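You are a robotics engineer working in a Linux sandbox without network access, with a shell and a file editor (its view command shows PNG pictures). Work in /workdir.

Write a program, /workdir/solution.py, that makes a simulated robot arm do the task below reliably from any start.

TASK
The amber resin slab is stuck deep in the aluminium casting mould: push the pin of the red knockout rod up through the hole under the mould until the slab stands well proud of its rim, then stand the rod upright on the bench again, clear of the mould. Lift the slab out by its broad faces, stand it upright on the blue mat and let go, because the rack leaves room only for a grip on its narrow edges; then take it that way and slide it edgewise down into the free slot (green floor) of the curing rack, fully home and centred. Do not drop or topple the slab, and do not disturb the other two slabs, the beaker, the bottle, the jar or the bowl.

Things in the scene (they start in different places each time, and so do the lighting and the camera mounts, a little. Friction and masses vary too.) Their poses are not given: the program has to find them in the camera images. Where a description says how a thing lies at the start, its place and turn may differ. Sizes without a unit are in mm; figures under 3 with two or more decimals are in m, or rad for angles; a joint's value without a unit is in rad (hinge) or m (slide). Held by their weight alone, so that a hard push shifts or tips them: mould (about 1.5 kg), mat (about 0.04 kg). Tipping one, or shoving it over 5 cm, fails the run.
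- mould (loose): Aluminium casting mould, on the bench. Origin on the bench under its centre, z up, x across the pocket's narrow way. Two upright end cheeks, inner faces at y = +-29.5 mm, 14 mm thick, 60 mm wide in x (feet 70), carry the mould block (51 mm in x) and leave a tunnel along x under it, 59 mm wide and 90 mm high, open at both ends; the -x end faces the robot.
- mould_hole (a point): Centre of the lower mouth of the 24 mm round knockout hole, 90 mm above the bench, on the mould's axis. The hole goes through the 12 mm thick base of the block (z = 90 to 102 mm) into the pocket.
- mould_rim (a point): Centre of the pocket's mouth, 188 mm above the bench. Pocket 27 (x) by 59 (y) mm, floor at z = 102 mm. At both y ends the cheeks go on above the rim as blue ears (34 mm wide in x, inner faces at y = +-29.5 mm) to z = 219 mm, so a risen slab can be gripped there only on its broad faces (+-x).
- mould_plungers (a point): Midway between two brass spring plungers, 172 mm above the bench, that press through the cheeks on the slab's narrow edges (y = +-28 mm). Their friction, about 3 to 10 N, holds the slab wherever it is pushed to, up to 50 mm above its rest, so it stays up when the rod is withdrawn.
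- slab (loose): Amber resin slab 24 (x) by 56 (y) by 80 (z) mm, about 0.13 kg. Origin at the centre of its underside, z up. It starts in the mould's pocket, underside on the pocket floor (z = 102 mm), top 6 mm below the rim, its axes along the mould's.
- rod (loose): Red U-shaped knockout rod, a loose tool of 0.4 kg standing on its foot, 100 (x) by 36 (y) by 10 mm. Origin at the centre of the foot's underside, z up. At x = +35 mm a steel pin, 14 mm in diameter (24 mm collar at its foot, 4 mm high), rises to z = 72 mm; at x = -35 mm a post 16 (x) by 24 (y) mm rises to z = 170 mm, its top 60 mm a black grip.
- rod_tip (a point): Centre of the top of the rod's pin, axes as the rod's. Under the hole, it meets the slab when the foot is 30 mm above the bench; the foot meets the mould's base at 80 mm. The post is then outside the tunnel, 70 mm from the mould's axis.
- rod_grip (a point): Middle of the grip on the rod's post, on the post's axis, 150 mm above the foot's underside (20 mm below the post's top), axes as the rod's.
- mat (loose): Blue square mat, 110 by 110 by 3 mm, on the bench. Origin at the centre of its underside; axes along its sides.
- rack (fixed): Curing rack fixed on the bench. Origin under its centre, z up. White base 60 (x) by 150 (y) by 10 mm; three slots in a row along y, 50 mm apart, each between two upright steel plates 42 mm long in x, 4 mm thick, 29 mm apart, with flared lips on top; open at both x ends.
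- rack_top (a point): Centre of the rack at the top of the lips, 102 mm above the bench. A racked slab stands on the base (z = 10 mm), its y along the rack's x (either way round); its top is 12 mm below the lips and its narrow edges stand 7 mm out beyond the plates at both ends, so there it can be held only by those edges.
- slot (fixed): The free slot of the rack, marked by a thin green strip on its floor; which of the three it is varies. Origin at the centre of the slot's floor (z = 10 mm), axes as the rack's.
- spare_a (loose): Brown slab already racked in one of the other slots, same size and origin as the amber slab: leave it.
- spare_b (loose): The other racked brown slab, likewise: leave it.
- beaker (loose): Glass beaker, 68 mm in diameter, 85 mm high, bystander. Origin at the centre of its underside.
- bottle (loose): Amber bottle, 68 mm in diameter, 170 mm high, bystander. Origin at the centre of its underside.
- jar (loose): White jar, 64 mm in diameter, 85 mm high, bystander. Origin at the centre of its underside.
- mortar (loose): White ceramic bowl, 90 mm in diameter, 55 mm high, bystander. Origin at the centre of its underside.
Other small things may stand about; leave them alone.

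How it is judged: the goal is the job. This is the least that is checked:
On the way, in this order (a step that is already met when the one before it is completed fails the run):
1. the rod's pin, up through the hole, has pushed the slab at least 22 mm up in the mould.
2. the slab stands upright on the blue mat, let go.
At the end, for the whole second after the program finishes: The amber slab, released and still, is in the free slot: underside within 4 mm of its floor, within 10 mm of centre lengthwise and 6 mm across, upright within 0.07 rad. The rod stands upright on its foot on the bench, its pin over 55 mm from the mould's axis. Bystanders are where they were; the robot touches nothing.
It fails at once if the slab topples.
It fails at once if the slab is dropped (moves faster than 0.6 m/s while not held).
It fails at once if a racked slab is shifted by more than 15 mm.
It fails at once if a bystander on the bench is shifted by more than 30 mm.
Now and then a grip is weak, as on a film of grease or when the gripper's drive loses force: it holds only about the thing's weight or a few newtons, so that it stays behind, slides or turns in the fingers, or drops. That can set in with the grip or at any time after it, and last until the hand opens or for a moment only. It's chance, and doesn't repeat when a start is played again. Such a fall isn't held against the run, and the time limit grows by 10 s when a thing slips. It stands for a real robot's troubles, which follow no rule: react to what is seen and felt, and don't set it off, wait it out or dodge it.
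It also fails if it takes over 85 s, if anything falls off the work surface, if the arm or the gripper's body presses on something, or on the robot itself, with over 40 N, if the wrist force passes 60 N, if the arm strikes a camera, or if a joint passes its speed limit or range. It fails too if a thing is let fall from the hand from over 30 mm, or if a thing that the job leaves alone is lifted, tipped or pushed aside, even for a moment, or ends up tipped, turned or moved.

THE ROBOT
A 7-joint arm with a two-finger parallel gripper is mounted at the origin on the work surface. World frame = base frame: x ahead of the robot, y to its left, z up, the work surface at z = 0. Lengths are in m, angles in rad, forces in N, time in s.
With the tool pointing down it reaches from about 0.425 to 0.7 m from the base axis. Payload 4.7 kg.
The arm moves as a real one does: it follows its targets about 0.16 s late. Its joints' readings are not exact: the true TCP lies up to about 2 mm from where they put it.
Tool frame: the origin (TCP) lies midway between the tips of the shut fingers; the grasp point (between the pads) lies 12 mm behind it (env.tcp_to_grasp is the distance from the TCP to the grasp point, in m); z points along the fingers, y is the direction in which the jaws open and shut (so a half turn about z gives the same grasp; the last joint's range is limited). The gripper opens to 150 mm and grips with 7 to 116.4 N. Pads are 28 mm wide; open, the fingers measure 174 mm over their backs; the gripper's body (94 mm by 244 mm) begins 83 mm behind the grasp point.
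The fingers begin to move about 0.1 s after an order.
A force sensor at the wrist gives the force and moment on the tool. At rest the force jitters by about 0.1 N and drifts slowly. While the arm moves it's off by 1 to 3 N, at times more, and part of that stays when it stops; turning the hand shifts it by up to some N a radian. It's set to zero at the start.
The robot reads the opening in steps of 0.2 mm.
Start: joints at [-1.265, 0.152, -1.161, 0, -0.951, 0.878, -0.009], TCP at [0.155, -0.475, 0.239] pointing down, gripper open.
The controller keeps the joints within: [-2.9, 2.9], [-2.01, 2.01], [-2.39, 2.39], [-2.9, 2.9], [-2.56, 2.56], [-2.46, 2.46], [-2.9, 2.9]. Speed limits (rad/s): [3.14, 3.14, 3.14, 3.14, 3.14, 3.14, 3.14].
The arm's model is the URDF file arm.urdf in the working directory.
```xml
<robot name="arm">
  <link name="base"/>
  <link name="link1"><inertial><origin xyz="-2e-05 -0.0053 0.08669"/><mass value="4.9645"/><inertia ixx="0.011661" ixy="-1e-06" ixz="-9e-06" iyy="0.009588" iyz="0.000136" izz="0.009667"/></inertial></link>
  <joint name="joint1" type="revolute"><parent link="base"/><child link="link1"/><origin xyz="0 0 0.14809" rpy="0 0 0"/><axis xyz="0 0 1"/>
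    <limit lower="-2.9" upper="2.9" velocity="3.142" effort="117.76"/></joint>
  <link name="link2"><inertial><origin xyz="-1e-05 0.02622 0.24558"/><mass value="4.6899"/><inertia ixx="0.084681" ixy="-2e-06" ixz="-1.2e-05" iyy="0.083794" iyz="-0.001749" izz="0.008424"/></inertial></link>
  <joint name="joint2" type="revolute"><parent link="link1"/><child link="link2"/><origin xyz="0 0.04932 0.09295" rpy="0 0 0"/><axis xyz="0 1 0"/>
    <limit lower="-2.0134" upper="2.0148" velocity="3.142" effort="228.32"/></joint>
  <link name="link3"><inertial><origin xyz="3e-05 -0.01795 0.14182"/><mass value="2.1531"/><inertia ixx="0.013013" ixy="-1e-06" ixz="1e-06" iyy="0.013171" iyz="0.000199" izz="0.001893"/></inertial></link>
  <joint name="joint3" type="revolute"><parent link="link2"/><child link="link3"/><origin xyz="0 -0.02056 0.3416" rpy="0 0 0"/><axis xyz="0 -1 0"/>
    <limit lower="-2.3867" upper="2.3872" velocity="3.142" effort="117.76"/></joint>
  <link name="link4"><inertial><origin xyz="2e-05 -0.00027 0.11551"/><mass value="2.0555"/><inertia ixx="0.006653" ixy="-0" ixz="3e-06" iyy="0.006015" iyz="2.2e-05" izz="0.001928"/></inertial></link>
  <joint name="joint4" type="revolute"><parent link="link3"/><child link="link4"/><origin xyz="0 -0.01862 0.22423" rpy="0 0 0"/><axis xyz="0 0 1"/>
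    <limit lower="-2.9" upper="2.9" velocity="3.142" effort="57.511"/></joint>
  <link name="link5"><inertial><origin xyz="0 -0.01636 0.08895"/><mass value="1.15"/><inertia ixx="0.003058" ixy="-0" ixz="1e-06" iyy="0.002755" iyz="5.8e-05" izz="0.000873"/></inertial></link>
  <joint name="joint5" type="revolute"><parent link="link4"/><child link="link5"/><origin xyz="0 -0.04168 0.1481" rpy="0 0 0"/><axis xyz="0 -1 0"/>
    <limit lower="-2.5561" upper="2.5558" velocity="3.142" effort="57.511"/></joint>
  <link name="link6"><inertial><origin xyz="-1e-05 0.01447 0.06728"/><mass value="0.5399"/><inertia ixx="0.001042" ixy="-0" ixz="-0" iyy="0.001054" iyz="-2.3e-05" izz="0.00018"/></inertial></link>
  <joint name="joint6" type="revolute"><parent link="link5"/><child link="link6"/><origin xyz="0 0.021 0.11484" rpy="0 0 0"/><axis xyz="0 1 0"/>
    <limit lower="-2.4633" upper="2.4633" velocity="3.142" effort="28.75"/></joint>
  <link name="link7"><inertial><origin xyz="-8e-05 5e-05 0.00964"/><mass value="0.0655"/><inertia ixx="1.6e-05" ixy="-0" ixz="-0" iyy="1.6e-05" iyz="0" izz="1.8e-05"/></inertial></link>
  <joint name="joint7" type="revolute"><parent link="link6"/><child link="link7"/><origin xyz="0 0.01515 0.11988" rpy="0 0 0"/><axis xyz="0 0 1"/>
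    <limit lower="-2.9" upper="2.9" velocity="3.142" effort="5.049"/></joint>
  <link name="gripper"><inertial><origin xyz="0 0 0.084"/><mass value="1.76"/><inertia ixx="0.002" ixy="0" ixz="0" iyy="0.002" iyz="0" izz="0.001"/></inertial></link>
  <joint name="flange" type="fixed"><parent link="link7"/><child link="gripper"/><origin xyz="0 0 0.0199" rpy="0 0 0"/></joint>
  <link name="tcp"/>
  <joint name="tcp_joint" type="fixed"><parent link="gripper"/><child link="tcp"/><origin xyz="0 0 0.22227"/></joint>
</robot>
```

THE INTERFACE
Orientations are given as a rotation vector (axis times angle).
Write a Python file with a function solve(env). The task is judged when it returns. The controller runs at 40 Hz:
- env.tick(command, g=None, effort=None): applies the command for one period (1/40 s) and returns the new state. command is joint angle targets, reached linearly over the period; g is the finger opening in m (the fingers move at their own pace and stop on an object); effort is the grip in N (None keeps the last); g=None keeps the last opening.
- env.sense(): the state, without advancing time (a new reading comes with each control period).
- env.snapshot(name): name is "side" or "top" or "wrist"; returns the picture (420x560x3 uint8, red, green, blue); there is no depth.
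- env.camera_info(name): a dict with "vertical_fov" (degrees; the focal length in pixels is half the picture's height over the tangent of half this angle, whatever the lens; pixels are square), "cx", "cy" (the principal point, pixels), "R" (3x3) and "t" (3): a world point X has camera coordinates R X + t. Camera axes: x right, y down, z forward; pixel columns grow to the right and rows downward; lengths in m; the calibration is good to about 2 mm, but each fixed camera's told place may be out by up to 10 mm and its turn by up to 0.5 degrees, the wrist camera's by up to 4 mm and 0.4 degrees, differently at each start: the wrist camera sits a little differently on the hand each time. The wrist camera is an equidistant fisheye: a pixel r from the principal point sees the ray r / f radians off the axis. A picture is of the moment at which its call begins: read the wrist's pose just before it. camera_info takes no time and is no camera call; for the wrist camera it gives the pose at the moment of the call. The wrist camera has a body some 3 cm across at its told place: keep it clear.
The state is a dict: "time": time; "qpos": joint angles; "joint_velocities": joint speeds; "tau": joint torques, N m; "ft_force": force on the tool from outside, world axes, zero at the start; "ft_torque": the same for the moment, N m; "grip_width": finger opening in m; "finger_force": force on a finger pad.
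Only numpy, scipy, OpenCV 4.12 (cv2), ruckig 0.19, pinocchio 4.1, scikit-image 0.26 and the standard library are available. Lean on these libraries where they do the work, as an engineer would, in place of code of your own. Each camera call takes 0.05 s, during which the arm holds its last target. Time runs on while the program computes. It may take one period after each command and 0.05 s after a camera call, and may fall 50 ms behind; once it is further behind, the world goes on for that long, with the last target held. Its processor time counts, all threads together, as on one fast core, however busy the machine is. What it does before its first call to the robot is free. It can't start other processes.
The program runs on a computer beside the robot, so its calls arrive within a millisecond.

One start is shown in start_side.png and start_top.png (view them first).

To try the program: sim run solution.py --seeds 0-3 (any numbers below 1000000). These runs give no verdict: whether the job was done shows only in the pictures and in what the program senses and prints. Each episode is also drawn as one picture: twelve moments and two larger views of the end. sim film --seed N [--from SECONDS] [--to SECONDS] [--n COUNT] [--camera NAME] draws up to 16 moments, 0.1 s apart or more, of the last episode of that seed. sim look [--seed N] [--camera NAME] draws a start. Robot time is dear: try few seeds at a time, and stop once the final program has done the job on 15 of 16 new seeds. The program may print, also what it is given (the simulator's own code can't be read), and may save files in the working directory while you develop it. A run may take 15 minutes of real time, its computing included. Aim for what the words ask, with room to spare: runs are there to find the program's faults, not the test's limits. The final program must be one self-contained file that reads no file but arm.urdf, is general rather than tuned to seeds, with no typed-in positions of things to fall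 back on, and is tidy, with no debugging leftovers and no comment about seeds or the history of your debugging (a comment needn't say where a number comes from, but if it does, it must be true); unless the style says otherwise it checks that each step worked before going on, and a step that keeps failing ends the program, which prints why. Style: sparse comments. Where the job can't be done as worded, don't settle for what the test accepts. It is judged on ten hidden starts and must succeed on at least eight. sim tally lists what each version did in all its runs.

View /workdir/start_side.png

View /workdir/start_top.png

```bash
cd /workdir; ls -la; sim --help; nproc; cat arm.urdf | head -5; python -V
```

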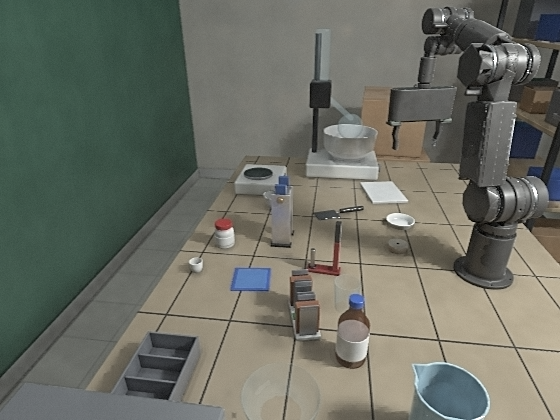

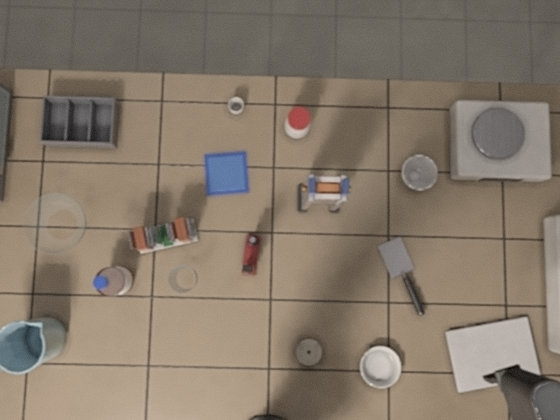

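```text
total 644
drwxr-xr-x  3 agent agent   4096 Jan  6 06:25 .
drwxr-xr-x 23 root  root    4096 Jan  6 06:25 ..
-rw-r--r--  1 agent agent   3478 Jan  1  1970 arm.urdf
drwxr-xr-x  2 agent agent   4096 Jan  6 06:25 pics
-rw-r--r--  1 agent agent 338102 Jan  1  1970 start_side.png
-rw-r--r--  1 agent agent 302000 Jan  1  1970 start_top.png
usage: sim [-h] {run,look,film,tally} ...

positional arguments:
  {run,look,film,tally}

options:
  -h, --help            show this help message and exit
4
<robot name="arm">
  <link name="base"/>
  <link name="link1"><inertial><origin xyz="-2e-05 -0.0053 0.08669"/><mass value="4.9645"/><inertia ixx="0.011661" ixy="-1e-06" ixz="-9e-06" iyy="0.009588" iyz="0.000136" izz="0.009667"/></inertial></link>
  <joint name="joint1" type="revolute"><parent link="base"/><child link="link1"/><origin xyz="0 0 0.14809" rpy="0 0 0"/><axis xyz="0 0 1"/>
    <limit lower="-2.9" upper="2.9" velocity="3.142" effort="117.76"/></joint>
Python 3.13.15
```

```bash
cd /workdir; for c in run look film tally; do sim $c --help; done; for s in 1 2 3 4 5 6 7 8; do sim look --seed $s --camera top; done; sim look --seed 1 --camera wrist; ls pics
```

```text
usage: sim run [-h] [--seeds SEEDS] [--film] program

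positional arguments:
  program

options:
  -h, --help     show this help message and exit
  --seeds SEEDS
  --film
usage: sim look [-h] [--seed SEED] [--camera CAMERA]

options:
  -h, --help       show this help message and exit
  --seed SEED
  --camera CAMERA
usage: sim film [-h] [--seed SEED] [--from START] [--to STOP] [--n N]
                [--camera CAMERA]

options:
  -h, --help       show this help message and exit
  --seed SEED
  --from START
  --to STOP
  --n N
  --camera CAMERA
usage: sim tally [-h] [program]

positional arguments:
  program

options:
  -h, --help  show this help message and exit
picture: /workdir/pics/look_1.png
picture: /workdir/pics/look_2.png
picture: /workdir/pics/look_3.png
picture: /workdir/pics/look_4.png
picture: /workdir/pics/look_5.png
picture: /workdir/pics/look_6.png
picture: /workdir/pics/look_7.png
picture: /workdir/pics/look_8.png
picture: /workdir/pics/look_9.png
look_1.png
look_2.png
look_3.png
look_4.png
look_5.png
look_6.png
look_7.png
look_8.png
look_9.png
```

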